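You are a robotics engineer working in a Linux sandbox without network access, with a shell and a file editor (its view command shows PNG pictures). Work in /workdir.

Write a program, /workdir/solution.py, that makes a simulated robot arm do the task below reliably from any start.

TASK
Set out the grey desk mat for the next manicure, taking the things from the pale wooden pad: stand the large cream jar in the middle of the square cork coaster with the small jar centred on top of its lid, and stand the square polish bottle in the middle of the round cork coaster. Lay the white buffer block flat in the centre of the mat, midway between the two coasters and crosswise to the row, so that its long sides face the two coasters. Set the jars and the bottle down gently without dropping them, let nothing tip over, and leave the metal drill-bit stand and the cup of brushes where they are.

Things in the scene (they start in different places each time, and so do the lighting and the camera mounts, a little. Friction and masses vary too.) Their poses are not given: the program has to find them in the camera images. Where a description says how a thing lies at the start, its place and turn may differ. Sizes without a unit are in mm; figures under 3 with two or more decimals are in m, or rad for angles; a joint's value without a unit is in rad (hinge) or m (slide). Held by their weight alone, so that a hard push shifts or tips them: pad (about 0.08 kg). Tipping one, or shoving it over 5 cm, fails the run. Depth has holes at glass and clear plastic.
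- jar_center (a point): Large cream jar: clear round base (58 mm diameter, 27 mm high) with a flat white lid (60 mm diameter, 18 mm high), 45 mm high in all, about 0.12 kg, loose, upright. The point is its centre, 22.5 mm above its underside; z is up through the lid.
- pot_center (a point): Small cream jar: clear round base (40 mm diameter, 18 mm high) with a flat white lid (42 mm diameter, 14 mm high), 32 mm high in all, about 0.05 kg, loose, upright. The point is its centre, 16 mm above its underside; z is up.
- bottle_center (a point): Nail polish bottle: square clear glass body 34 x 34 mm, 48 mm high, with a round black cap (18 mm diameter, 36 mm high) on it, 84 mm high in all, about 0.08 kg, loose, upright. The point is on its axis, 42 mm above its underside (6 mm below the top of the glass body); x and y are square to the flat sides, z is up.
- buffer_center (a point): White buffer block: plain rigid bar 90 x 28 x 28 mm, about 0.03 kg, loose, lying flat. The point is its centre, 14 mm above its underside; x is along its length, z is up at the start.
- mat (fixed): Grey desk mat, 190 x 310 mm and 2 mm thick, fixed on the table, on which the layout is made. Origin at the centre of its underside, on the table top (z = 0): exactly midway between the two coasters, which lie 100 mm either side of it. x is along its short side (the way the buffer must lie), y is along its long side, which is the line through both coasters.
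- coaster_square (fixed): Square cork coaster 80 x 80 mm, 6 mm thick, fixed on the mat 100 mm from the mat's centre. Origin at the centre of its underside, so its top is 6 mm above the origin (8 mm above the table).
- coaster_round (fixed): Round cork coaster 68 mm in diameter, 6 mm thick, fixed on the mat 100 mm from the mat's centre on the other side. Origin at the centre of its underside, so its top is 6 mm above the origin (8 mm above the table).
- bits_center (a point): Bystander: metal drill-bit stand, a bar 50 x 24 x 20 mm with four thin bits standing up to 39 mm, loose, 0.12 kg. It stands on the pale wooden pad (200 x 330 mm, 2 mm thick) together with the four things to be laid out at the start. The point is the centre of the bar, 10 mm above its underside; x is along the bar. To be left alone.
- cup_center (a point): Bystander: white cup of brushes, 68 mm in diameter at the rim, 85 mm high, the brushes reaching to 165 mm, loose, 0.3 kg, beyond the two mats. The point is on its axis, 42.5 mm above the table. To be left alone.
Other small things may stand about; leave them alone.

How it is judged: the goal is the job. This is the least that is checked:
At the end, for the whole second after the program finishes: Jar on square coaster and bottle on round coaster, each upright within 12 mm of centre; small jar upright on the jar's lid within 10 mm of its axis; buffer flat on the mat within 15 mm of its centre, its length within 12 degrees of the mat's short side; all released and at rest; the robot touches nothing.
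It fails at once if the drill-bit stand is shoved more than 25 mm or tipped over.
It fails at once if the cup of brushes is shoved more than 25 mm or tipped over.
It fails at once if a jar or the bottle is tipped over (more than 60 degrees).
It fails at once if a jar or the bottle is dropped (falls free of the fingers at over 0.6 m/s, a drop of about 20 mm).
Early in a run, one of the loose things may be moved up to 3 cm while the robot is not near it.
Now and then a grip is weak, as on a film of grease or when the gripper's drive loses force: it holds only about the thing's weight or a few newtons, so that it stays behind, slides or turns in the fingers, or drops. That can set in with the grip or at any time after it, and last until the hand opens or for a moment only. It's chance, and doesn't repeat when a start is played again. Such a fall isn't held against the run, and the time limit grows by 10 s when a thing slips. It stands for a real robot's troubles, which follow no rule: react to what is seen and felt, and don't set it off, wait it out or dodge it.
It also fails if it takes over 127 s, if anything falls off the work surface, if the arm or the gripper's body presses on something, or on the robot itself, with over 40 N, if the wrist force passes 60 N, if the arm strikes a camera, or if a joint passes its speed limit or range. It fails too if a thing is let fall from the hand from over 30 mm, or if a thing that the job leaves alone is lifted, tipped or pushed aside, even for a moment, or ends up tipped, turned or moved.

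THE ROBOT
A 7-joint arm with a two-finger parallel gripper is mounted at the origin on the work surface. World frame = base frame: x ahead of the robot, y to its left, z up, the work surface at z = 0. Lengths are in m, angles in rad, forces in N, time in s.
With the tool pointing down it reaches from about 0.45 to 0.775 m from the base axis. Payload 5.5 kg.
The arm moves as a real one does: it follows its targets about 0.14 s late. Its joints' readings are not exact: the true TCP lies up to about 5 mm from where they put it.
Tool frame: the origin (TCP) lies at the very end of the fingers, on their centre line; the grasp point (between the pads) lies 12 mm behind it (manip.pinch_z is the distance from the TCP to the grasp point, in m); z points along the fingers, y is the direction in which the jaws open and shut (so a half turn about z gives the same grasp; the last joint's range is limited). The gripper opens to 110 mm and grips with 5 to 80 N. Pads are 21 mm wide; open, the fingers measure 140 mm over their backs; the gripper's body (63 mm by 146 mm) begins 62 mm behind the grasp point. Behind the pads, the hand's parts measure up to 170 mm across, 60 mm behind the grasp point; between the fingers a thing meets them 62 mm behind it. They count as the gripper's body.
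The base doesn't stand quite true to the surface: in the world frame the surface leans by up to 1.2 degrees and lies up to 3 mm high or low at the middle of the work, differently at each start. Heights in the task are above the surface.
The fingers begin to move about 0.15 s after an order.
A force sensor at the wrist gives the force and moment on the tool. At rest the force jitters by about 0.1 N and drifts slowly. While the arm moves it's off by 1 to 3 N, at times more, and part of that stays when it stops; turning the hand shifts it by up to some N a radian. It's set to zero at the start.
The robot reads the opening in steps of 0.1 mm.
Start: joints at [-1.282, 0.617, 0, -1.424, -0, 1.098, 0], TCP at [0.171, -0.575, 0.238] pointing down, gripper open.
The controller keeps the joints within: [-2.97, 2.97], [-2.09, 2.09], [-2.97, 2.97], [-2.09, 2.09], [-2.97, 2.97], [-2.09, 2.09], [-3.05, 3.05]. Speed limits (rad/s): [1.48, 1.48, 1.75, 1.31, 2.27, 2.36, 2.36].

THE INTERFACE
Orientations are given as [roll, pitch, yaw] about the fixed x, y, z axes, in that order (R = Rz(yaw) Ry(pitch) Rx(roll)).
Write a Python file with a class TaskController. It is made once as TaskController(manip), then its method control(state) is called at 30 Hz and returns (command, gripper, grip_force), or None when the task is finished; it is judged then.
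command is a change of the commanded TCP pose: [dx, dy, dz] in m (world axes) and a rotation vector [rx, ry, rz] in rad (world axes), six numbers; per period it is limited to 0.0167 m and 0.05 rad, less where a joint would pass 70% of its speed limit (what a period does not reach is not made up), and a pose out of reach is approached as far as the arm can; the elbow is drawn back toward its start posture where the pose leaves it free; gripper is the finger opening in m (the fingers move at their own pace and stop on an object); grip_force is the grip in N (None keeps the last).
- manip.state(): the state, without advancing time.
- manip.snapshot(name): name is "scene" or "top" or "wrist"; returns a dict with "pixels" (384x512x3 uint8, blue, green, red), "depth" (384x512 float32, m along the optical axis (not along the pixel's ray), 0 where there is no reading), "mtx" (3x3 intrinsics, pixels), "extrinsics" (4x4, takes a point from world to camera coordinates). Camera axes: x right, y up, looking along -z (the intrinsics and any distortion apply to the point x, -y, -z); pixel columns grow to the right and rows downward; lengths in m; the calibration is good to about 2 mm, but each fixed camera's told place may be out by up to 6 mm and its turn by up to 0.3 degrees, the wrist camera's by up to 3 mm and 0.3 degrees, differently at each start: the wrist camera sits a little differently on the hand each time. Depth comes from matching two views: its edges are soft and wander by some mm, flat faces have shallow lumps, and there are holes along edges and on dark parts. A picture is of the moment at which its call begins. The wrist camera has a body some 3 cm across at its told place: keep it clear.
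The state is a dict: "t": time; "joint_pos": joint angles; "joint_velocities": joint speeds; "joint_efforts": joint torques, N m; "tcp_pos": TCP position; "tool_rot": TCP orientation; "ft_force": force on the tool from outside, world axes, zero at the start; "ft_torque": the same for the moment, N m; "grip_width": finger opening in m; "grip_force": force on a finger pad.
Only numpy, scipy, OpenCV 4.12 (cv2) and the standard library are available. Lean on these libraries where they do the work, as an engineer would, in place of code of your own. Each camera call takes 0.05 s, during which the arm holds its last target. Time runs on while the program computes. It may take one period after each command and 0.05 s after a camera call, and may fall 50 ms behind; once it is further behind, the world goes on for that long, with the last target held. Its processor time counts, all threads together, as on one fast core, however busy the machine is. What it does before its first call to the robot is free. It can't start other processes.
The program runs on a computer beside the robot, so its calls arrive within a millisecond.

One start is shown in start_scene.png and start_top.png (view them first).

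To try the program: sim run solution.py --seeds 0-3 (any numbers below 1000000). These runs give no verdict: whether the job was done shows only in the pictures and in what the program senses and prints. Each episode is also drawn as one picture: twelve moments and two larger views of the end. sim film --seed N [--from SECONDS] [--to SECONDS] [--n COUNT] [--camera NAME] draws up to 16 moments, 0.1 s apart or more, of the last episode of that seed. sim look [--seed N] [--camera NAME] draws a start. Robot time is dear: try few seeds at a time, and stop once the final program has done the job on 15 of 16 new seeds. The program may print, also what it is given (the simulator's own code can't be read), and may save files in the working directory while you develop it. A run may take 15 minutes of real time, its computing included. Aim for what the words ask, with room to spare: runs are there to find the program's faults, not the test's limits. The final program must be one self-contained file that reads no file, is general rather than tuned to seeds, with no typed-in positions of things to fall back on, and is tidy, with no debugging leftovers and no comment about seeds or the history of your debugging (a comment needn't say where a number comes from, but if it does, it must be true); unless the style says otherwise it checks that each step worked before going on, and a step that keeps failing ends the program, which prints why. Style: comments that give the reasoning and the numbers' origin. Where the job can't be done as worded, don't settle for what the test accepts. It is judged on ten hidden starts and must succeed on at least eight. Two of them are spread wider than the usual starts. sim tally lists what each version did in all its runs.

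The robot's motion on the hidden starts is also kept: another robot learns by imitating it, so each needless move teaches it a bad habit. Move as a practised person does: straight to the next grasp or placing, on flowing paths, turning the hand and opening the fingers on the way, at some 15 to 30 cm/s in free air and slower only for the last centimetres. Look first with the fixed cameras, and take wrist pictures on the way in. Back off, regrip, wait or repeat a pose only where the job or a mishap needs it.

View /workdir/start_scene.png

View /workdir/start_top.png

```bash
cd /workdir; ls -la; sim --help; sim run --help; sim film --help; sim look --help; python3 -c "import numpy,scipy,cv2;print(numpy.__version__,scipy.__version__,cv2.__version__)"; nproc
```

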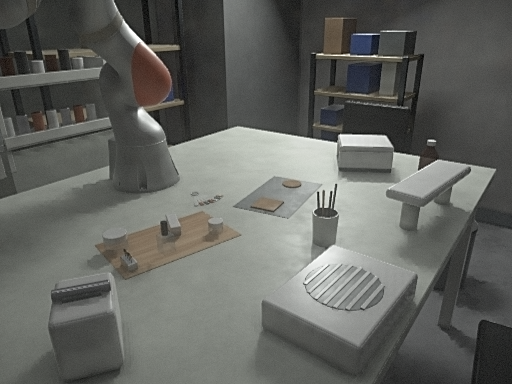

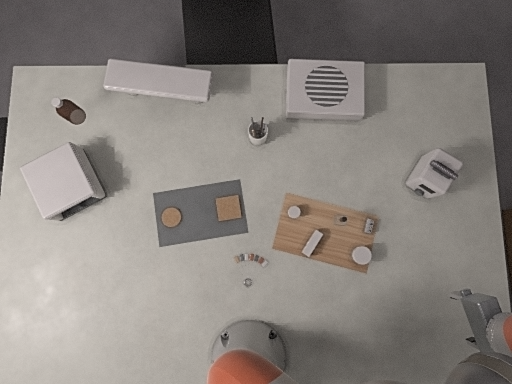

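```text
total 536
drwxr-xr-x  3 agent agent   4096 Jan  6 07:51 .
drwxr-xr-x 23 root  root    4096 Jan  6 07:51 ..
drwxr-xr-x  2 agent agent   4096 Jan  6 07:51 pics
-rw-r--r--  1 agent agent 277451 Jan  1  1970 start_scene.png
-rw-r--r--  1 agent agent 254641 Jan  1  1970 start_top.png
usage: sim [-h] {run,look,film,tally} ...

positional arguments:
  {run,look,film,tally}

options:
  -h, --help            show this help message and exit
usage: sim run [-h] [--seeds SEEDS] [--film] program

positional arguments:
  program

options:
  -h, --help     show this help message and exit
  --seeds SEEDS
  --film
usage: sim film [-h] [--seed SEED] [--from START] [--to STOP] [--n N]
                [--camera CAMERA]

options:
  -h, --help       show this help message and exit
  --seed SEED
  --from START
  --to STOP
  --n N
  --camera CAMERA
usage: sim look [-h] [--seed SEED] [--camera CAMERA]

options:
  -h, --help       show this help message and exit
  --seed SEED
  --camera CAMERA
2.3.5 1.16.1 4.12.0
4
```

```bash
cd /workdir; mkdir -p data; cat > cap.py <<'E'
import numpy as np, pickle, os, time
class TaskController:
    def __init__(s, manip):
        s.m=manip
    def control(s, st):
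        d={n:s.m.snapshot(n) for n in ("top","scene","wrist")}
        d['state']=st
        n=len([f for f in os.listdir('data') if f.startswith('s')])
        pickle.dump(d,open(f'data/s{n}.pkl','wb'))
        if n==0:
            print(st, [a for a in dir(s.m) if not a.startswith('_')], s.m.pinch_z)
            for k in ("top","scene","wrist"): print(k,d[k].keys(),d[k]['mtx'],np.linalg.inv(d[k]['extrinsics']))
        return None
E
sim run cap.py --seeds 0-7; ls data pics
```

```text
seed 0: ran (1.45 s)
  peaks (forces smoothed over 0.04 s; joint_speed as a share of its limit): {'wrist_N': 0.04, 'joint_speed': 0.0}
seed 1: ran (1.45 s)
  peaks (forces smoothed over 0.04 s; joint_speed as a share of its limit): {'wrist_N': 0.04, 'joint_speed': 0.0}
seed 2: ran (1.45 s)
  peaks (forces smoothed over 0.04 s; joint_speed as a share of its limit): {'wrist_N': 0.04, 'joint_speed': 0.0}
seed 3: ran (1.45 s)
  peaks (forces smoothed over 0.04 s; joint_speed as a share of its limit): {'wrist_N': 0.03, 'joint_speed': 0.0}
  printed:
    {'t': 0.0, 'joint_pos': array([-1.28199903e+00,  6.17300799e-01, -1.94957749e-07, -1.42439944e+00,
            2.95811938e-06,  1.09829797e+00,  9.68332528e-07]), 'joint_velocities': array([ 3.52869131e-05,  1.10631133e-03, -3.51625090e-04, -9.78691498e-04,
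           -2.22567818e-04, -1.06539798e-03,  1.15886665e-04]), 'joint_efforts': array([-1.22182482e+00, -6.02909944e+01, -1.06852816e+00,  2.47706007e+01,
           -6.77270986e-01, -1.03136129e-02,  1.21018016e-02]), 'tcp_pos': array([ 0.17088792, -0.57517763,  0.23750996]), 'tool_rot': array([3.14159013e+00, 1.59443789e-03, 1.85959115e+00]), 'ft_force': array([0., 0., 0.]), 'ft_torque': array([-0.00279668, -0.0038879 , -0.00594527]), 'grip_force': 0.0, 'grip_width': 0.110553} ['Unreachable', 'pinch_z', 'snapshot', 'state'] 0.0125
    top dict_keys(['pixels', 'depth', 'mtx', 'extrinsics']) [[350.66313963   0.         256.45249949]
     [  0.         350.66313963 190.49036805]
     [  0.           0.           1.        ]] [[ 0.02338008  0.98640812 -0.16264189  0.35602998]
     [-0.99965323  0.02109536 -0.01576065 -0.02725343]
     [-0.01211544  0.16295398  0.98655928  1.20580609]
     [ 0.          0.          0.          1.        ]]
    scene dict_keys(['pixels', 'depth', 'mtx', 'extrinsics']) [[409.67836914   0.         257.63859719]
     [  0.         409.67836914 196.23790806]
     [  0.           0.           1.        ]] [[ 0.83046664 -0.24071279  0.50237686  1.15344828]
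     [ 0.55688584  0.33564869 -0.75974872 -0.92596994]
     [ 0.0142591   0.91071253  0.41279458  0.52389061]
     [ 0.          0.          0.          1.        ]]
    wrist dict_keys(['pixels', 'depth', 'mtx', 'extrinsics']) [[415.28405718   0.         253.99016202]
     [  0.         415.28405718 191.84742853]
     [  0.           0.           1.        ]] [[-9.58546867e-01  2.69972813e-01  9.11185121e-02  1.91155530e-01]
     [-2.84934860e-01 -9.08024195e-01 -3.07089867e-01 -6.56808242e-01]
     [-1.68101439e-04 -3.20322870e-01  9.47308414e-01  3.74449472e-01]
     [ 0.00000000e+00  0.00000000e+00  0.00000000e+00  1.00000000e+00]]
seed 4: ran (1.45 s)
  peaks (forces smoothed over 0.04 s; joint_speed as a share of its limit): {'wrist_N': 0.04, 'joint_speed': 0.0}
seed 5: ran (1.45 s)
  peaks (forces smoothed over 0.04 s; joint_speed as a share of its limit): {'wrist_N': 0.03, 'joint_speed': 0.0}
seed 6: ran (1.45 s)
  peaks (forces smoothed over 0.04 s; joint_speed as a share of its limit): {'wrist_N': 0.03, 'joint_speed': 0.0}
seed 7: ran (1.45 s)
  peaks (forces smoothed over 0.04 s; joint_speed as a share of its limit): {'wrist_N': 0.03, 'joint_speed': 0.0}
8 run
data:
s0.pkl
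s1.pkl
s2.pkl
s3.pkl
s4.pkl
s5.pkl
s6.pkl
s7.pkl

pics:
```

```bash
cd /workdir; cat > v.py <<'E'
import pickle,numpy as np,cv2
def ortho(c,res=0.002,z=0):
    xs=np.arange(0.95,0.2,-res); ys=np.arange(0.6,-0.6,-res)
    X,Y=np.meshgrid(xs,ys,indexing='ij')
    P=np.stack([X,Y,0*X+z,0*X+1],-1)@c['extrinsics'].T
    K=c['mtx'];u=K[0,0]*P[...,0]/-P[...,2]+K[0,2];v=K[1,1]*-P[...,1]/-P[...,2]+K[1,2]
    return cv2.remap(c['pixels'],u.astype('f'),v.astype('f'),cv2.INTER_CUBIC)
if __name__=='__main__':
    D=[pickle.load(open(f'data/s{i}.pkl','rb')) for i in range(8)]
    im=[ortho(d['top']) for d in D]
    cv2.imwrite('a.png',np.vstack([np.hstack(im[i:i+2]) for i in range(0,8,2)]))
    d=D[0]
    o=[]
    for k in ('top','scene','wrist'):
        c=d[k];K=c['mtx'];v,u=np.mgrid[:384,:512];z=c['depth']
        P=np.stack([(u-K[0,2])/K[0,0]*z,-(v-K[1,2])/K[1,1]*z,-z,z*0+1],-1)@np.linalg.inv(c['extrinsics']).T
        h=cv2.applyColorMap(np.clip((P[...,2]+.02)/.12*255,0,255).astype('u1'),cv2.COLORMAP_JET);h[z==0]=0
        o.append(np.hstack([c['pixels'],h]))
    cv2.imwrite('b.png',cv2.resize(np.vstack(o),None,fx=1.5,fy=1.5))
E
python3 v.py
```

View /workdir/a.png

View /workdir/b.png

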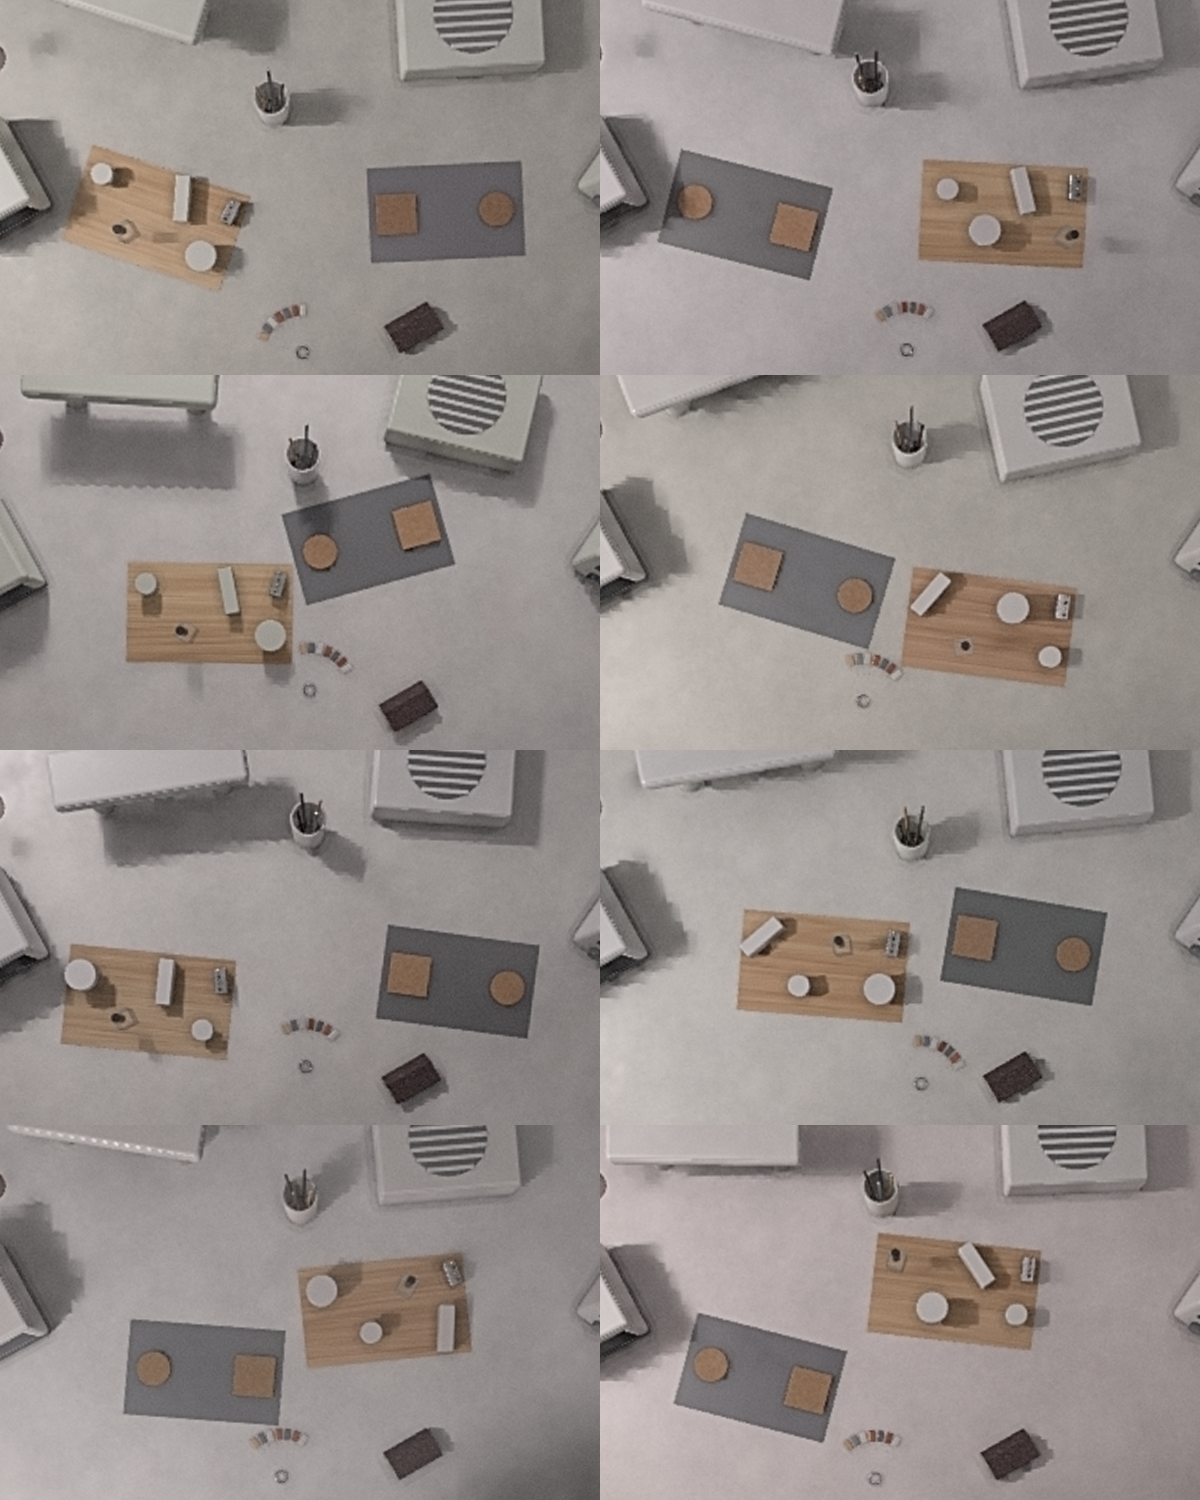

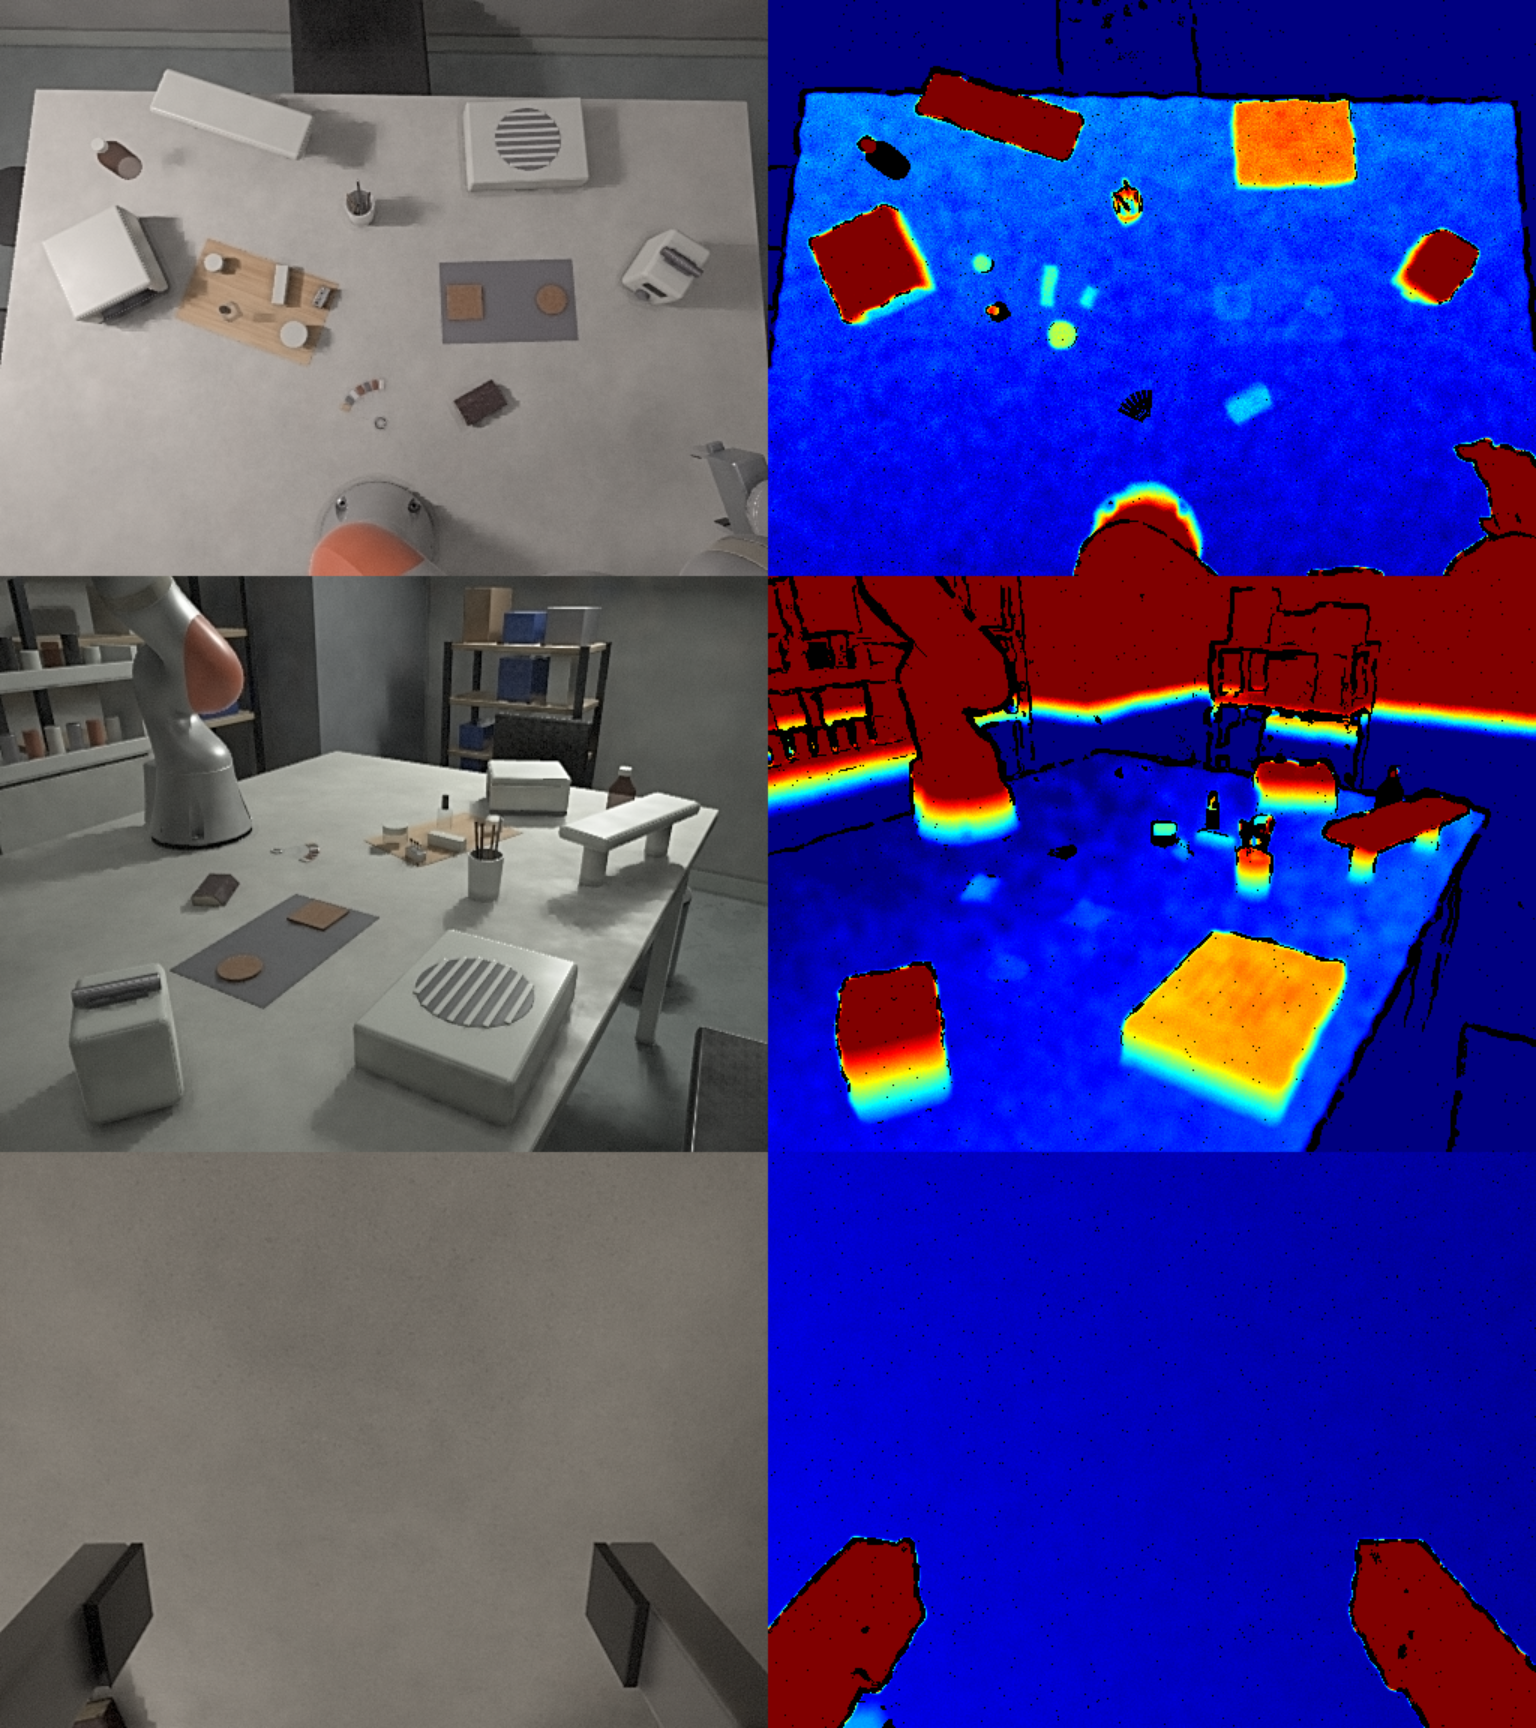

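```bash
cd /workdir; cat > v2.py <<'E'
import pickle,numpy as np,cv2
from v import ortho
D=[pickle.load(open(f'data/s{i}.pkl','rb')) for i in range(8)]
o=[]
for d in D:
    c=d['top'];K=c['mtx'];v,u=np.mgrid[:384,:512];z=c['depth']
    P=(np.stack([(u-K[0,2])/K[0,0]*z,-(v-K[1,2])/K[1,1]*z,-z,z*0+1],-1)@np.linalg.inv(c['extrinsics']).T)[...,:3]
    m=(z>0)&(P[...,0]>.25)&(P[...,0]<.85)&(abs(P[...,1])<.55)&(abs(P[...,2])<.03)
    Q=P[m];A=np.c_[Q[:,:2],np.ones(len(Q))];k=np.ones(len(Q),bool)
    for t in (.01,.005,.003,.003):
        p=np.linalg.lstsq(A[k],Q[k,2],rcond=None)[0];k=abs(A@p-Q[:,2])<t
    H=P[...,2]-P[...,:2]@p[:2]-p[2]
    print(p.round(4),(A@p-Q[:,2])[k].std(), np.linalg.inv(c['extrinsics'])[:3,3].round(3))
    w=d['wrist'];from scipy.spatial.transform import Rotation as R
    T=np.eye(4);T[:3,:3]=R.from_euler('xyz',d['state']['tool_rot']).as_matrix();T[:3,3]=d['state']['tcp_pos']
    print('   ',np.linalg.inv(w['extrinsics']@T)[:3,2:].T.round(4).tolist())
    h=cv2.applyColorMap(np.clip((H+.01)/.11*255,0,255).astype('u1'),cv2.COLORMAP_JET);h[z==0]=0
    f=c['pixels'].astype('f');ch=(f[...,2]-f[...,0])/(f.sum(-1)+1)
    n,l,s,ce=cv2.connectedComponentsWithStats(((ch>.08)&(abs(H)<.015)).astype('u1'));i=1+np.argmax(s[1:,4]);x,y=ce[i].astype(int)
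    sl=np.s_[y-45:y+45,x-62:x+62]
    o.append(cv2.resize(np.hstack([c['pixels'][sl],h[sl]]),None,fx=4,fy=4,interpolation=cv2.INTER_NEAREST))
cv2.imwrite('a.png',np.vstack([np.hstack(o[i:i+2]) for i in range(0,8,2)]))
E
python3 v2.py; sim look --seed 0 --camera scene
```

View /workdir/a.png

```text
[ 0.0194  0.0026 -0.0097] 0.0016082570739585575 [ 0.356 -0.027  1.206]
    [[-0.3218, -0.0001, -0.9468], [-0.0842, -0.0038, -0.1368]]
[ 0.0057  0.0141 -0.0018] 0.001614555288876246 [ 0.362 -0.021  1.212]
    [[-0.3218, -0.0001, -0.9468], [-0.0842, -0.0038, -0.1368]]
[-0.0193  0.0031  0.0048] 0.0016184104066761813 [ 0.375 -0.019  1.209]
    [[-0.3218, -0.0001, -0.9468], [-0.0842, -0.0038, -0.1368]]
[-0.0014  0.0126  0.0041] 0.0016076591358992044 [ 0.373 -0.044  1.187]
    [[-0.3218, -0.0001, -0.9468], [-0.0842, -0.0038, -0.1368]]
[-0.0027  0.0174 -0.0007] 0.0016075573349307714 [ 0.367 -0.03   1.195]
    [[-0.3218, -0.0001, -0.9468], [-0.0842, -0.0038, -0.1368]]
[ 0.0132  0.0159 -0.0062] 0.0016103380353763423 [ 0.343 -0.049  1.188]
    [[-0.3218, -0.0001, -0.9468], [-0.0842, -0.0038, -0.1368]]
[-0.0145  0.0008  0.0096] 0.0016095766800803 [ 0.41  -0.04   1.203]
    [[-0.3218, -0.0001, -0.9468], [-0.0842, -0.0038, -0.1368]]
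[-0.0137 -0.0005  0.0049] 0.001621127729773263 [ 0.371 -0.029  1.213]
    [[-0.3218, -0.0001, -0.9468], [-0.0842, -0.0038, -0.1368]]
picture: /workdir/pics/look_1.png
```

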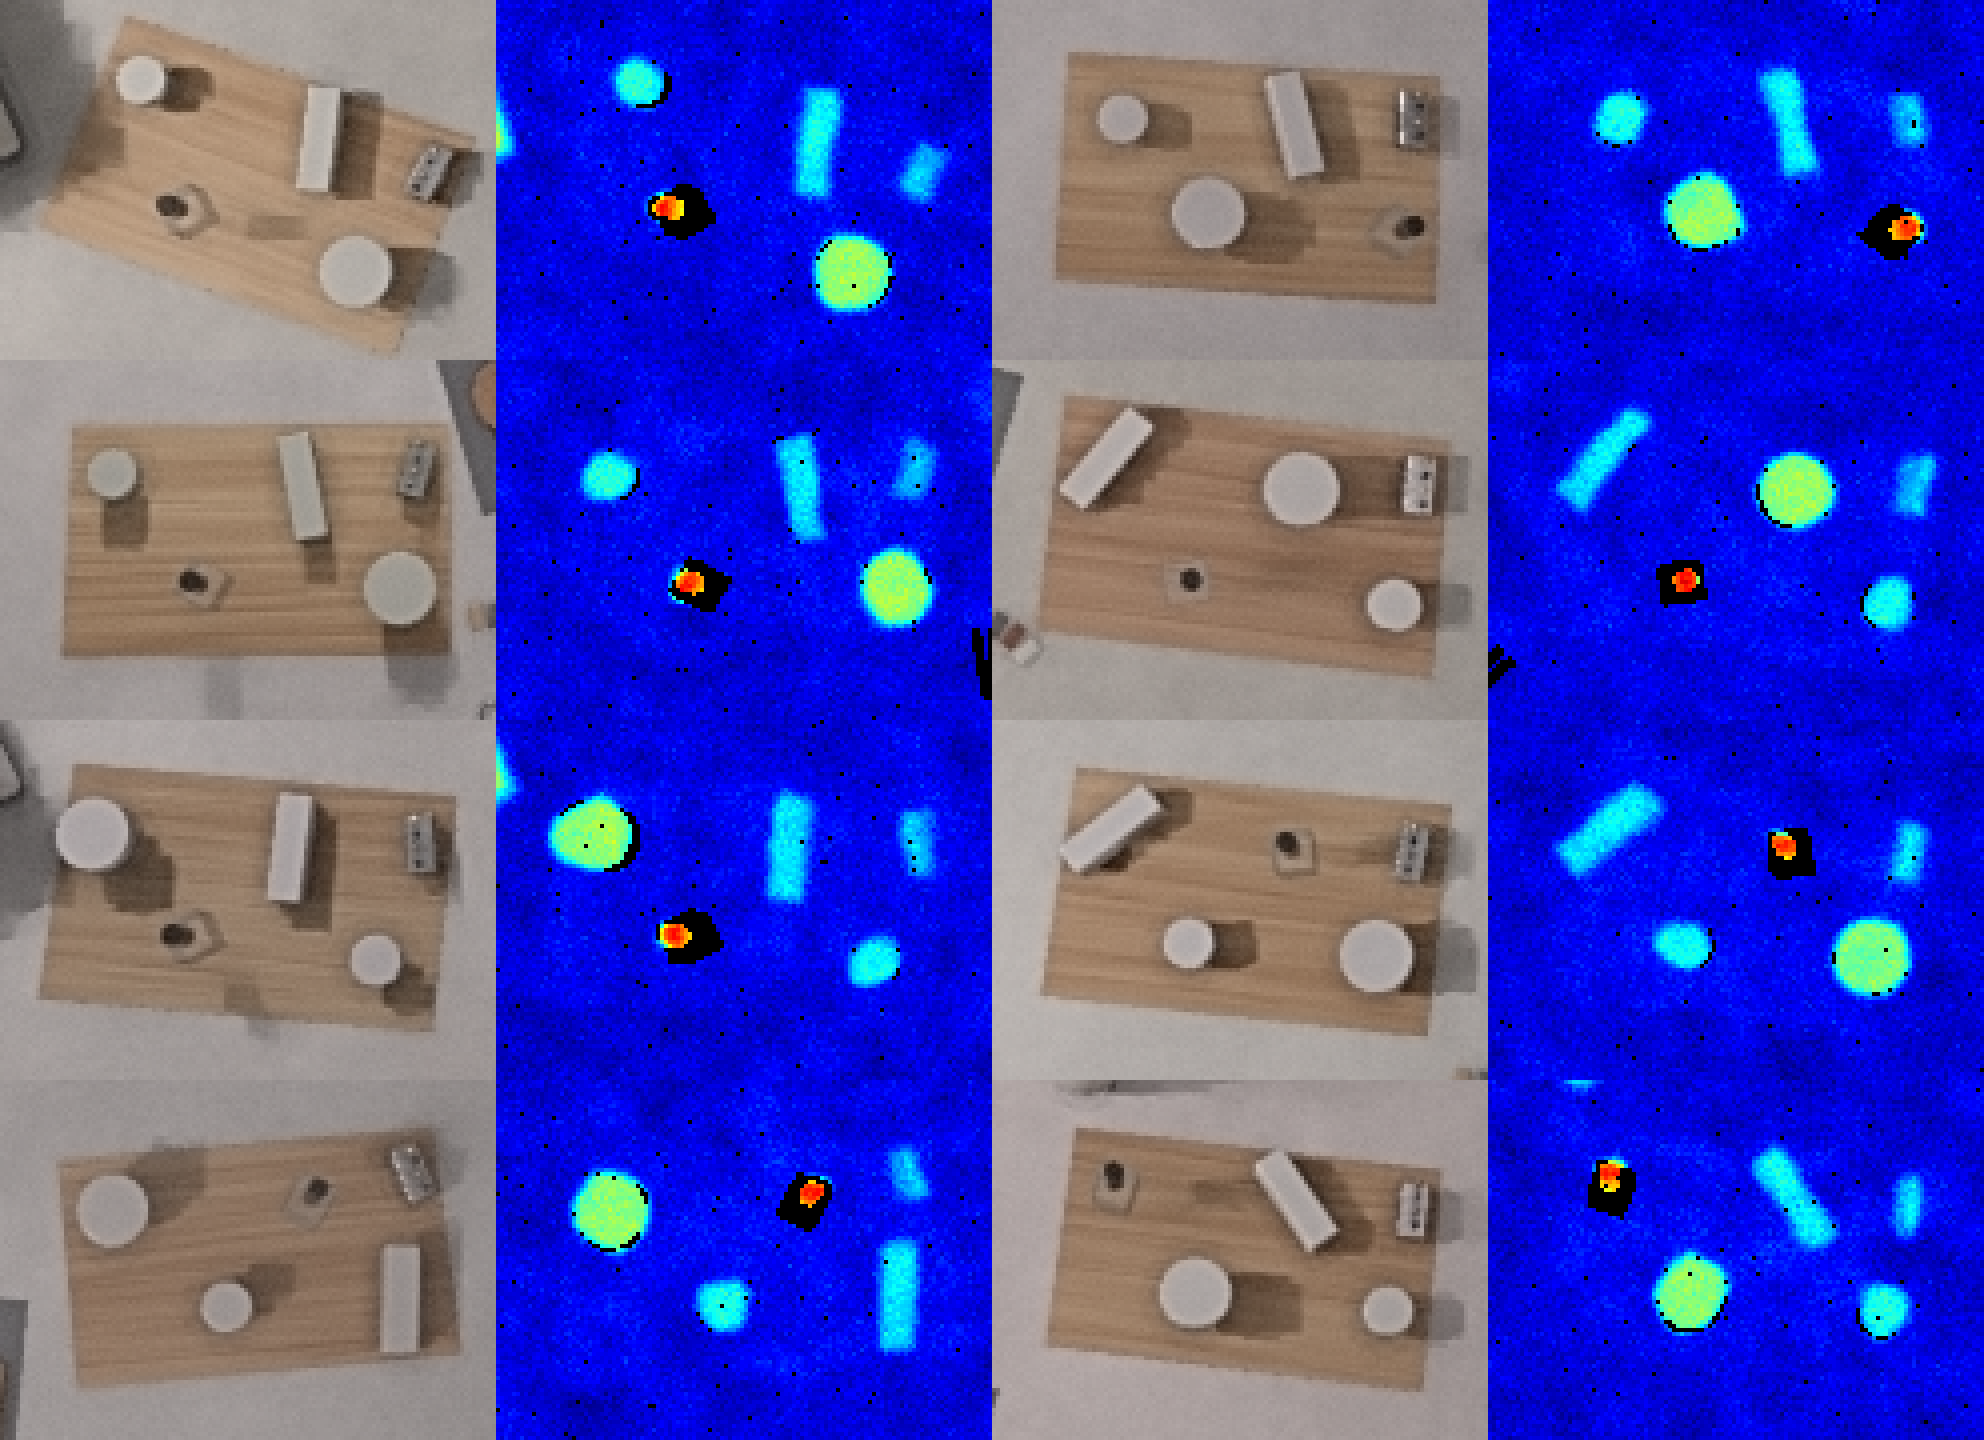

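```bash
cd /workdir; cat > p1.py <<'E'
"""Lay out the manicure mat: two jars, the polish bottle and the buffer block.

The top camera gives the table plane, the obstacles and a first place for
everything. Wrist pictures taken on the way in correct each grasp and placing.
Lengths are in m, in the table frame: the base frame tilted and shifted so that
the table top is z = 0. A hand pose is [x, y, z, yaw], fingers square to the table.
"""
import itertools
from dataclasses import dataclass

import cv2
import numpy as np
from scipy.spatial import cKDTree
from scipy.spatial.transform import Rotation

cv2.setNumThreads(1)  # all threads count toward the time, so more gain nothing


class Failure(Exception):
    """A step that cannot be done; the text says why."""


# ------------------------------------------------------------------ the things

@dataclass(frozen=True)
class Shape:
    """The top face of a thing, which is what the cameras find. Sizes are the task's."""
    length: float
    width: float
    round: bool
    height: float  # of the top face above the thing's underside
    colour: str


SHAPES = {
    "jar": Shape(0.060, 0.060, True, 0.045, "white"),
    "pot": Shape(0.042, 0.042, True, 0.032, "white"),
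    "bottle": Shape(0.018, 0.018, True, 0.084, "black"),  # the cap: glass gives no depth
    "buffer": Shape(0.090, 0.028, False, 0.028, "white"),
    "square": Shape(0.080, 0.080, False, 0.006, "cork"),
    "round": Shape(0.068, 0.068, True, 0.006, "cork"),
}
THINGS = ("jar", "pot", "bottle", "buffer")
SHEET = 0.002           # thickness of both the pad and the mat
COASTER_SPACING = 0.200


@dataclass
class Spot:
    """Centre of a top face and the direction of its length."""
    pos: np.ndarray
    yaw: float = 0.0


def rot2(angle):
    c, s = np.cos(angle), np.sin(angle)
    return np.array([[c, -s], [s, c]])


def wrap(angle, period=2 * np.pi):
    return (angle + period / 2) % period - period / 2


def apart(a, b):
    """Horizontal distance."""
    return float(np.hypot(a[0] - b[0], a[1] - b[1]))


def edge_distance(shape, points):
    """Distance outside the outline (negative inside) of points in the shape's own axes."""
    if shape.round:
        return np.hypot(points[..., 0], points[..., 1]) - shape.width / 2
    return np.maximum(np.abs(points[..., 0]) - shape.length / 2,
                      np.abs(points[..., 1]) - shape.width / 2)


def outline(shape):
    """Points along the outline, and their outward normals, in the shape's own axes."""
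    if shape.round:
        angles = np.linspace(0, 2 * np.pi, 72, endpoint=False)
        normals = np.c_[np.cos(angles), np.sin(angles)]
        return normals * shape.width / 2, normals
    half = np.array([shape.length, shape.width]) / 2
    along = np.linspace(-0.8, 0.8, 18)[:, None]  # corners are blurred: leave them out
    sides = np.array([[1.0, 0], [-1, 0], [0, 1], [0, -1]])
    return (np.vstack([(n + along * n[::-1]) * half for n in sides]),
            np.repeat(sides, len(along), axis=0))


# ------------------------------------------------------------------ perception

def warmth(bgr):
    """Red over blue, free of brightness: near 0 for grey, 0.15 or more for wood and cork."""
    return (bgr[..., 2] - bgr[..., 0]) / (bgr.sum(-1) + 1)


class View:
    """One colour and depth picture, placed in the table frame."""

    def __init__(self, snapshot, table_to_world):
        self.bgr = snapshot["pixels"].astype(np.float32)
        self.depth = snapshot["depth"]
        # Flipping y and z gives the usual pinhole axes, to which the intrinsics apply.
        to_camera = np.diag([1.0, -1, -1, 1]) @ snapshot["extrinsics"] @ table_to_world
        self.projection = snapshot["mtx"] @ to_camera[:3]
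        self.eye = np.linalg.inv(to_camera)[:3, 3]

    def cloud(self, stride=1):
        """The depth readings as points."""
        depth = self.depth[::stride, ::stride]
        rows, cols = np.nonzero(depth)
        rays = np.c_[cols * stride, rows * stride, np.ones(len(rows))]
        return self.eye + rays @ np.linalg.inv(self.projection[:, :3]).T * depth[rows, cols, None]

    def sample(self, xy, z):
        """Look toward a 2-D array of points at height z.

        Returns the colour there, the height of what the ray meets (NaN at a
        hole in the depth) and whether the point is in the picture.
        """
        uvw = xy @ self.projection[:, :2].T + (self.projection[:, 2] * z + self.projection[:, 3])
        distance = np.maximum(uvw[..., 2], 1e-3)
        u, v = ((uvw[..., i] / distance).astype(np.float32) for i in (0, 1))
        rows, cols = self.depth.shape
        shown = (u > 1) & (u < cols - 2) & (v > 1) & (v < rows - 2)
        colour = cv2.remap(self.bgr, u, v, cv2.INTER_LINEAR)
        depth = cv2.remap(self.depth, u, v, cv2.INTER_NEAREST)
        height = self.eye[2] + (z - self.eye[2]) * depth / distance
        return colour, np.where(depth > 0, height, np.nan), shown

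    def pixel_size(self, z):
        focal = np.linalg.norm(np.cross(self.projection[0, :3], self.projection[2, :3]))
        return (self.eye[2] - z) / focal


def grid(centre, half, step):
    ticks = np.arange(-round(half / step), round(half / step) + 1) * step
    return np.stack(np.meshgrid(centre[0] + ticks, centre[1] + ticks, indexing="ij"), -1)


def match_face(view, shape, guess, reach, yaws, slack):
    """Best place within `reach` of the guess where the shape fills a face at about its height.

    The score is the share of the shape that looks like the face, less the share
    of a ring around it that does too. Hidden parts count neither way.
    """
    z = guess[2]
    step = min(0.002, shape.width / 16)
    extent = np.hypot(shape.length, 0 if shape.round else shape.width) / 2 + 0.010
    half = round(extent / step)
    xy = grid(guess, round(reach / step) * step + half * step, step)
    colour, height, shown = view.sample(xy, z)
    hole = np.isnan(height)
    level = np.abs(height - z) < slack
    if shape.colour == "cork":
        face = (warmth(colour) > 0.08) & level
    elif shape.colour == "black":
        face = (colour.mean(-1) < 0.5 * np.median(colour[shown]) if shown.any() else shown) & (level | hole)
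        hole = np.zeros_like(hole)
    else:
        face = (warmth(colour) < 0.08) & level
    known = (shown & ~hole & ~(height > z + slack + 0.010)).astype(np.float32)
    face = face * known

    def share(kernel):
        kernel = kernel.astype(np.float32) / kernel.sum()
        seen = cv2.matchTemplate(known, kernel, cv2.TM_CCORR)
        return cv2.matchTemplate(face, kernel, cv2.TM_CCORR) / np.maximum(seen, 0.05), seen

    best, best_score = None, 0.65  # a pot's outline laid on the buffer scores under 0.5
    for yaw in yaws:
        distance = edge_distance(shape, grid((0, 0), half * step, step) @ rot2(yaw))
        inside, seen = share(distance < 0)
        around, _ = share((distance > 0.002) & (distance < 0.010))
        score = np.where(seen > 0.4, inside - around + 0.05 * (seen - 1), 0)
        i, j = np.unravel_index(score.argmax(), score.shape)
        if score[i, j] > best_score:
            best, best_score = Spot(np.r_[xy[i + half, j + half], z], yaw), score[i, j]
    return best


def face_height(view, shape, spot, slack):
    """Median height of the middle of a top face, where depth is not softened by edges."""
    own = grid((0, 0), 0.35, 0.05) * [shape.length, shape.width]
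    _, height, shown = view.sample(own @ rot2(spot.yaw).T + spot.pos[:2], spot.pos[2])
    good = shown & (np.abs(height - spot.pos[2]) < slack) & (edge_distance(shape, own) < -0.15 * shape.width)
    return float(np.median(height[good])) if good.sum() > 10 else spot.pos[2]


def fit_edges(view, shape, spot):
    """Slide the outline onto the colour edges, which are far sharper than those of depth."""
    points, normals = outline(shape)
    centre, z, yaw = spot.pos[:2].copy(), spot.pos[2], spot.yaw
    pixel = view.pixel_size(z)
    for span in (max(0.004, 2 * pixel), max(0.002, 1.5 * pixel)):
        arms, out = points @ rot2(yaw).T, normals @ rot2(yaw).T
        offsets = np.linspace(-span, span, 21)
        colour, height, shown = view.sample(
            (centre + arms)[:, None] + offsets[:, None] * out[:, None], z)
        signal = {"cork": 400 * warmth(colour), "black": -colour.mean(-1),
                  "white": colour[..., 0]}[shape.colour]  # blue sets white off from wood best
        fall = cv2.GaussianBlur(signal[:, :-2] - signal[:, 2:], (5, 3), 0)
        shift, strength = offsets[1 + fall.argmax(1)], fall.max(1)
        usable = shown.all(1) & ~(height > z + 0.012).any(1)
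        if usable.sum() < 12:
            break
        # Where a side wall faces the camera, its foot may outshine the edge of the top.
        toward = ((view.eye[:2] - centre - arms) * out).sum(1) / (view.eye[2] - z)
        trust = usable * np.clip(strength / max(np.percentile(strength[usable], 70), 1e-3), 0, 1)
        trust = trust * np.where(toward > 0.03, 0.0 if shape.colour == "black" else 0.3, 1.0)
        turning = (arms[:, 0] * out[:, 1] - arms[:, 1] * out[:, 0]) / shape.length
        design, move = np.c_[out, turning], np.zeros(3)
        for scale in (span, span / 2, span / 4, span / 4):
            weight = trust / (1 + ((shift - design @ move) / scale) ** 2) ** 2
            # The damping leaves alone whatever the visible edges do not pin down.
            move = np.linalg.solve(design.T * weight @ design + 0.05 * np.eye(3),
                                   design.T @ (weight * shift))
        centre += move[:2]
        yaw += move[2] / shape.length
    return Spot(np.r_[centre, z], yaw)


def locate(view, name, guess, reach, turn=0.0, slack=0.010):
    """Find a thing within `reach`, `turn` and `slack` (height) of a guess; None if it is not seen."""
    shape = SHAPES[name]
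    count = 0 if shape.round else int(np.ceil(turn / 0.15))
    spot = match_face(view, shape, guess.pos, reach, guess.yaw + 0.15 * np.arange(-count, count + 1), slack)
    if spot is None:
        return None
    z = face_height(view, shape, spot, slack)
    # The match fixed the ray through the centre; the height says where on that ray it is.
    spot.pos = view.eye + (spot.pos - view.eye) * (z - view.eye[2]) / (spot.pos[2] - view.eye[2])
    spot = match_face(view, shape, spot.pos, 0.006, [spot.yaw], 0.006) or spot
    return fit_edges(view, shape, spot)


def fit_table(snapshot):
    """Transform from the table frame to the world, from the plane in the top camera's depth."""
    cloud = View(snapshot, np.eye(4)).cloud(3)
    cloud = cloud[(np.abs(cloud - [0.55, 0, 0]) < [0.3, 0.55, 0.03]).all(1)]  # within the arm's reach
    design, keep = np.c_[cloud[:, :2], np.ones(len(cloud))], slice(None)
    for tolerance in (0.010, 0.005, 0.003, 0.003):
        plane = np.linalg.lstsq(design[keep], cloud[keep, 2], rcond=None)[0]
        keep = np.abs(design @ plane - cloud[:, 2]) < tolerance
    transform = np.eye(4)
    transform[:3, :3] = Rotation.from_rotvec([plane[1], -plane[0], 0]).as_matrix()
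    transform[2, 3] = plane[2]
    return transform


def find_layout(view):
    """First places of the coasters and of the things on the pad, from the top camera."""
    step = 0.003  # about one pixel of that camera
    xy = grid((0.5, 0), 0.7, step)
    colour, height, shown = view.sample(xy, SHEET)
    warm = (shown & (warmth(colour) > 0.08) & ~(np.abs(height) > 0.02)).astype(np.uint8)
    warm = cv2.morphologyEx(warm, cv2.MORPH_OPEN, np.ones((3, 3), np.uint8))
    count, labels, stats, _ = cv2.connectedComponentsWithStats(warm, connectivity=4)
    patches = [(stats[i, cv2.CC_STAT_AREA] * step ** 2, cv2.minAreaRect(xy[labels == i].astype(np.float32)))
               for i in range(1, count) if stats[i, cv2.CC_STAT_AREA] * step ** 2 > 0.0015]
    if len(patches) < 3:
        raise Failure("the top camera does not show the pad and both coasters")
    patches.sort(key=lambda patch: patch[0])
    pad_centre = patches.pop()[1][0]  # the pad is by far the largest patch of that colour

    # The coasters are the pair 200 mm apart with the right areas, the square one the larger.
    def misfit(pair):
        (small, a), (large, b) = pair
        return (abs(apart(a[0], b[0]) / COASTER_SPACING - 1) * 3
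                + abs(small / (np.pi * 0.034 ** 2) - 1) + abs(large / 0.080 ** 2 - 1))

    (_, disc), (_, square) = min(itertools.combinations(patches, 2), key=misfit)
    top = SHEET + SHAPES["square"].height
    spots = {name: locate(view, name, Spot(np.r_[box[0], top], np.radians(box[2])), 0.012)
             for name, box in (("round", disc), ("square", square))}
    for name in THINGS:
        guess = Spot(np.r_[pad_centre, SHEET + SHAPES[name].height])
        spots[name] = locate(view, name, guess, 0.19, np.pi / 2, 0.007)  # the pad's half diagonal
    missing = [name for name, spot in spots.items() if spot is None]
    if missing:
        raise Failure("the top camera does not show: " + ", ".join(missing))
    return spots
E
cat > t1.py <<'E'
from p1 import *
import pickle,time
def draw(view,name,s,img,k=1):
    p,_=outline(SHAPES[name]);p=p@rot2(s.yaw).T+s.pos[:2]
    q=np.c_[p,np.full(len(p),s.pos[2]),np.ones(len(p))]@view.projection.T
    for u,v in (q[:,:2]/q[:,2:]+.5)*k-.5: cv2.circle(img,(int(round(u)),int(round(v))),0,(0,255,0),-1)
if __name__=='__main__':
  o=[]
  for i in range(8):
    d=pickle.load(open(f'data/s{i}.pkl','rb'));t=time.process_time()
    T=fit_table(d['top']);v=View(d['top'],T);S=find_layout(v)
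    print(round(time.process_time()-t,2),{k:(s.pos*1000).round().tolist() for k,s in S.items()},apart(S['round'].pos,S['square'].pos))
    im=cv2.resize(d['top']['pixels'],None,fx=3,fy=3)
    for k,s in S.items(): draw(v,k,s,im,3)
    o.append(im[440:820,330:1230])
  cv2.imwrite('a.png',np.vstack([np.hstack(o[i:i+2]) for i in range(0,8,2)]))
E
OMP_NUM_THREADS=1 python3 t1.py
```

View /workdir/a.png

```text
Traceback (most recent call last):
  File "/workdir/t1.py", line 11, in <module>
    T=fit_table(d['top']);v=View(d['top'],T);S=find_layout(v)
                                               ~~~~~~~~~~~^^^
  File "/workdir/p1.py", line 274, in find_layout
    spots = {name: locate(view, name, Spot(np.r_[box[0], top], np.radians(box[2])), 0.012)
                   ~~~~~~^^^^^^^^^^^^^^^^^^^^^^^^^^^^^^^^^^^^^^^^^^^^^^^^^^^^^^^^^^^^^^^^^
  File "/workdir/p1.py", line 227, in locate
    spot = match_face(view, shape, guess.pos, reach, guess.yaw + 0.15 * np.arange(-count, count + 1), slack)
  File "/workdir/p1.py", line 173, in match_face
    inside, seen = share(distance < 0)
                   ~~~~~^^^^^^^^^^^^^^
  File "/workdir/p1.py", line 167, in share
    seen = cv2.matchTemplate(known, kernel, cv2.TM_CCORR)
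cv2.error: OpenCV(4.12.0) /io/opencv/modules/imgproc/src/templmatch.cpp:1168: error: (-215:Assertion failed) (depth == CV_8U || depth == CV_32F) && type == _templ.type() && _img.dims() <= 2 in function 'matchTemplate'
```

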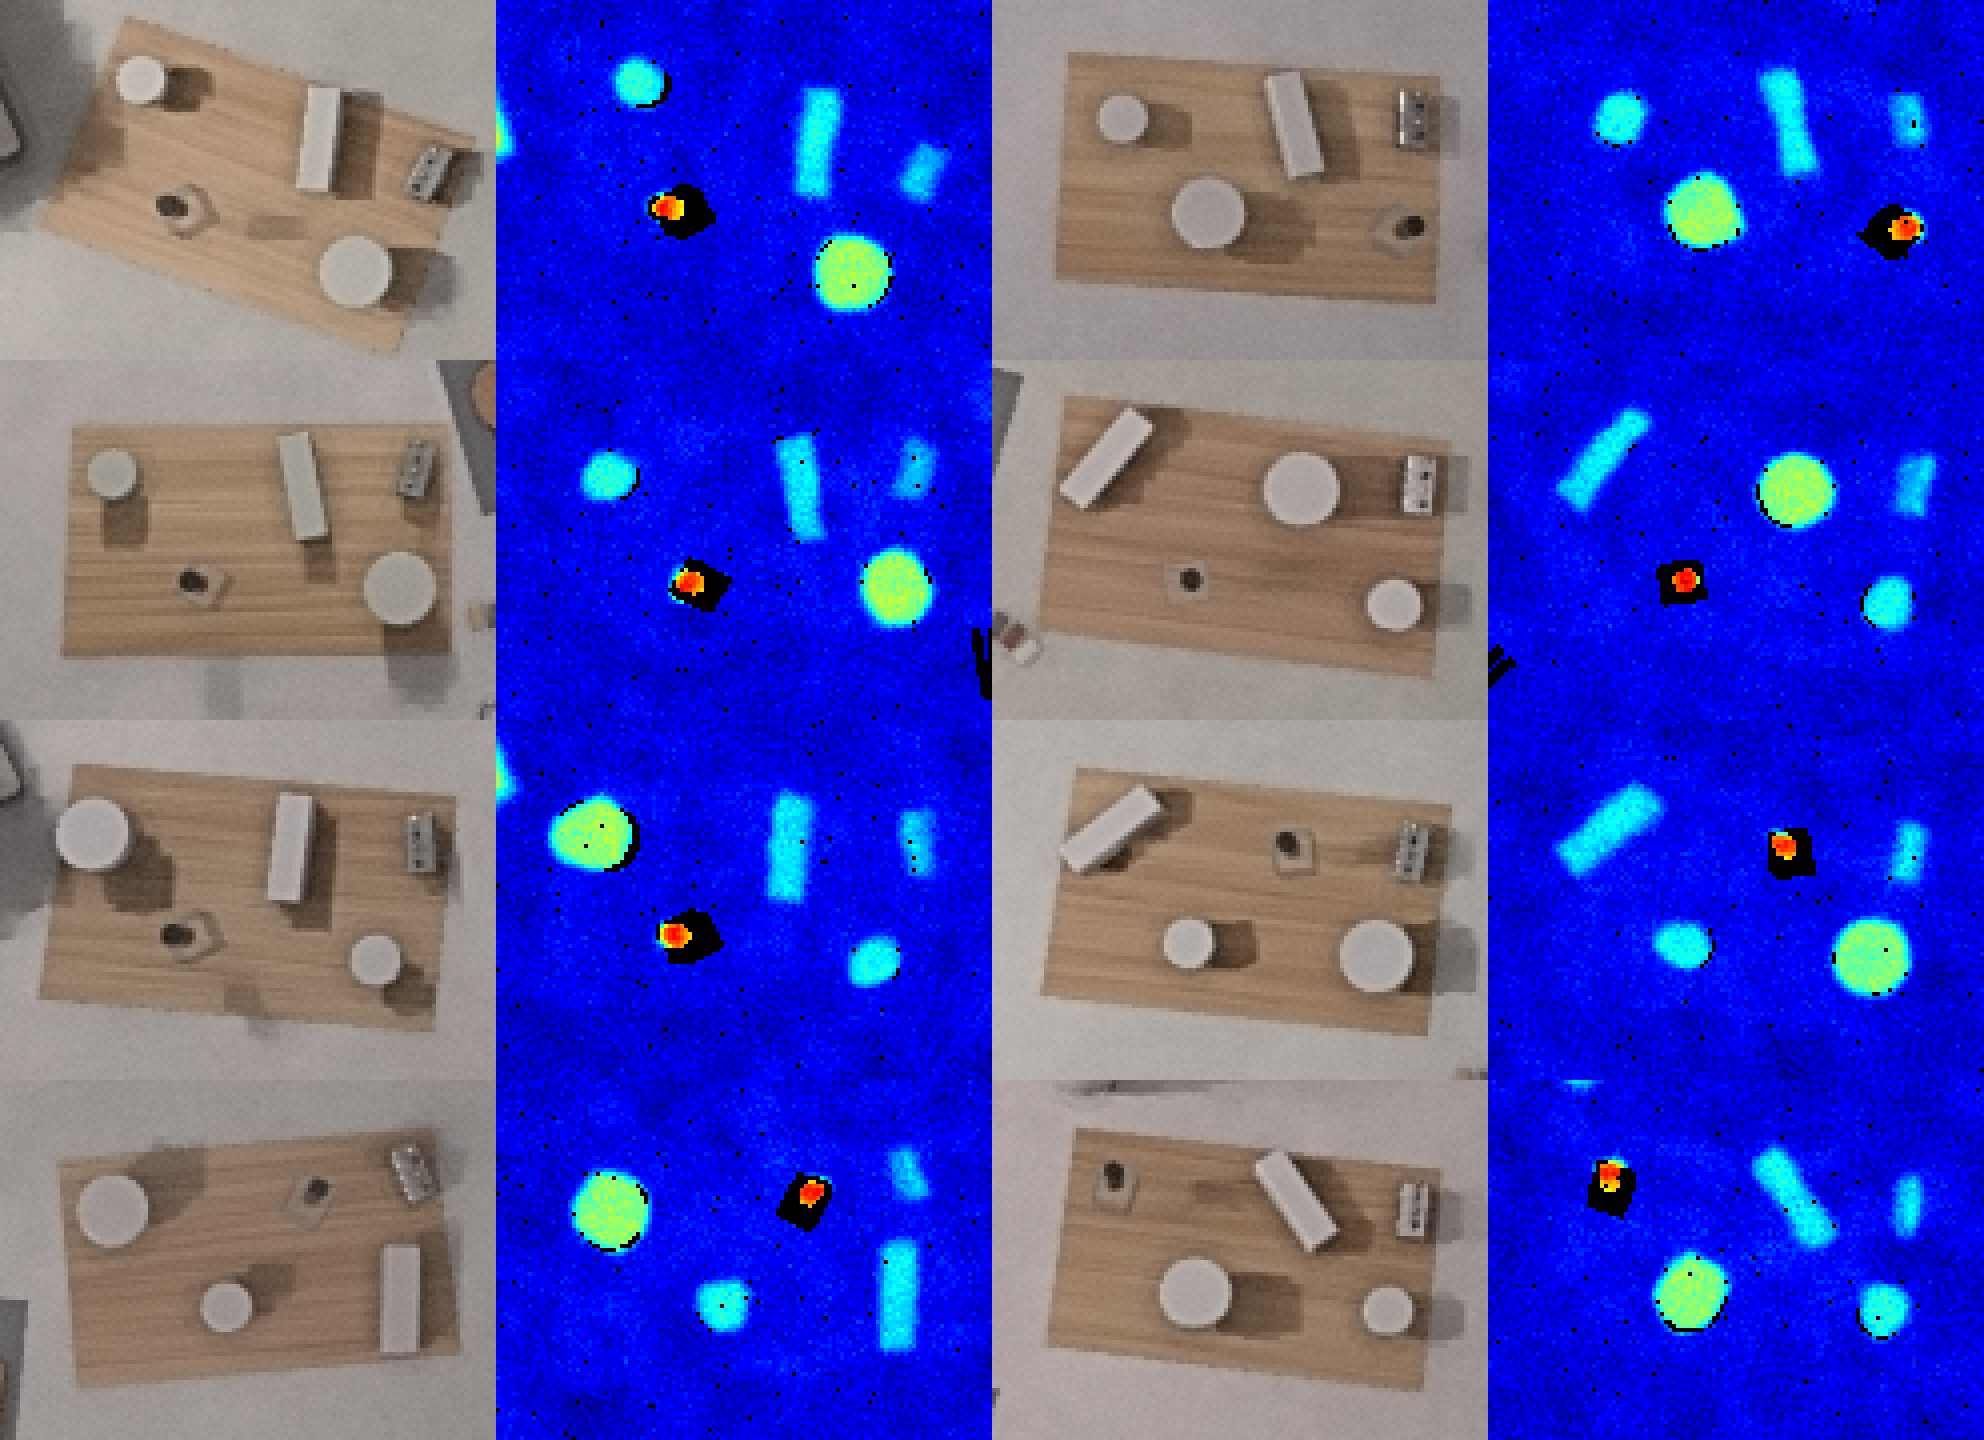

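```bash
cd /workdir; sed -i 's|kernel = kernel.astype(np.float32) / kernel.sum()|kernel = (kernel / kernel.sum()).astype(np.float32)|' p1.py; OMP_NUM_THREADS=1 python3 t1.py
```

```text
Traceback (most recent call last):
  File "/workdir/t1.py", line 11, in <module>
    T=fit_table(d['top']);v=View(d['top'],T);S=find_layout(v)
                                               ~~~~~~~~~~~^^^
  File "/workdir/p1.py", line 281, in find_layout
    raise Failure("the top camera does not show: " + ", ".join(missing))
p1.Failure: the top camera does not show: bottle
```

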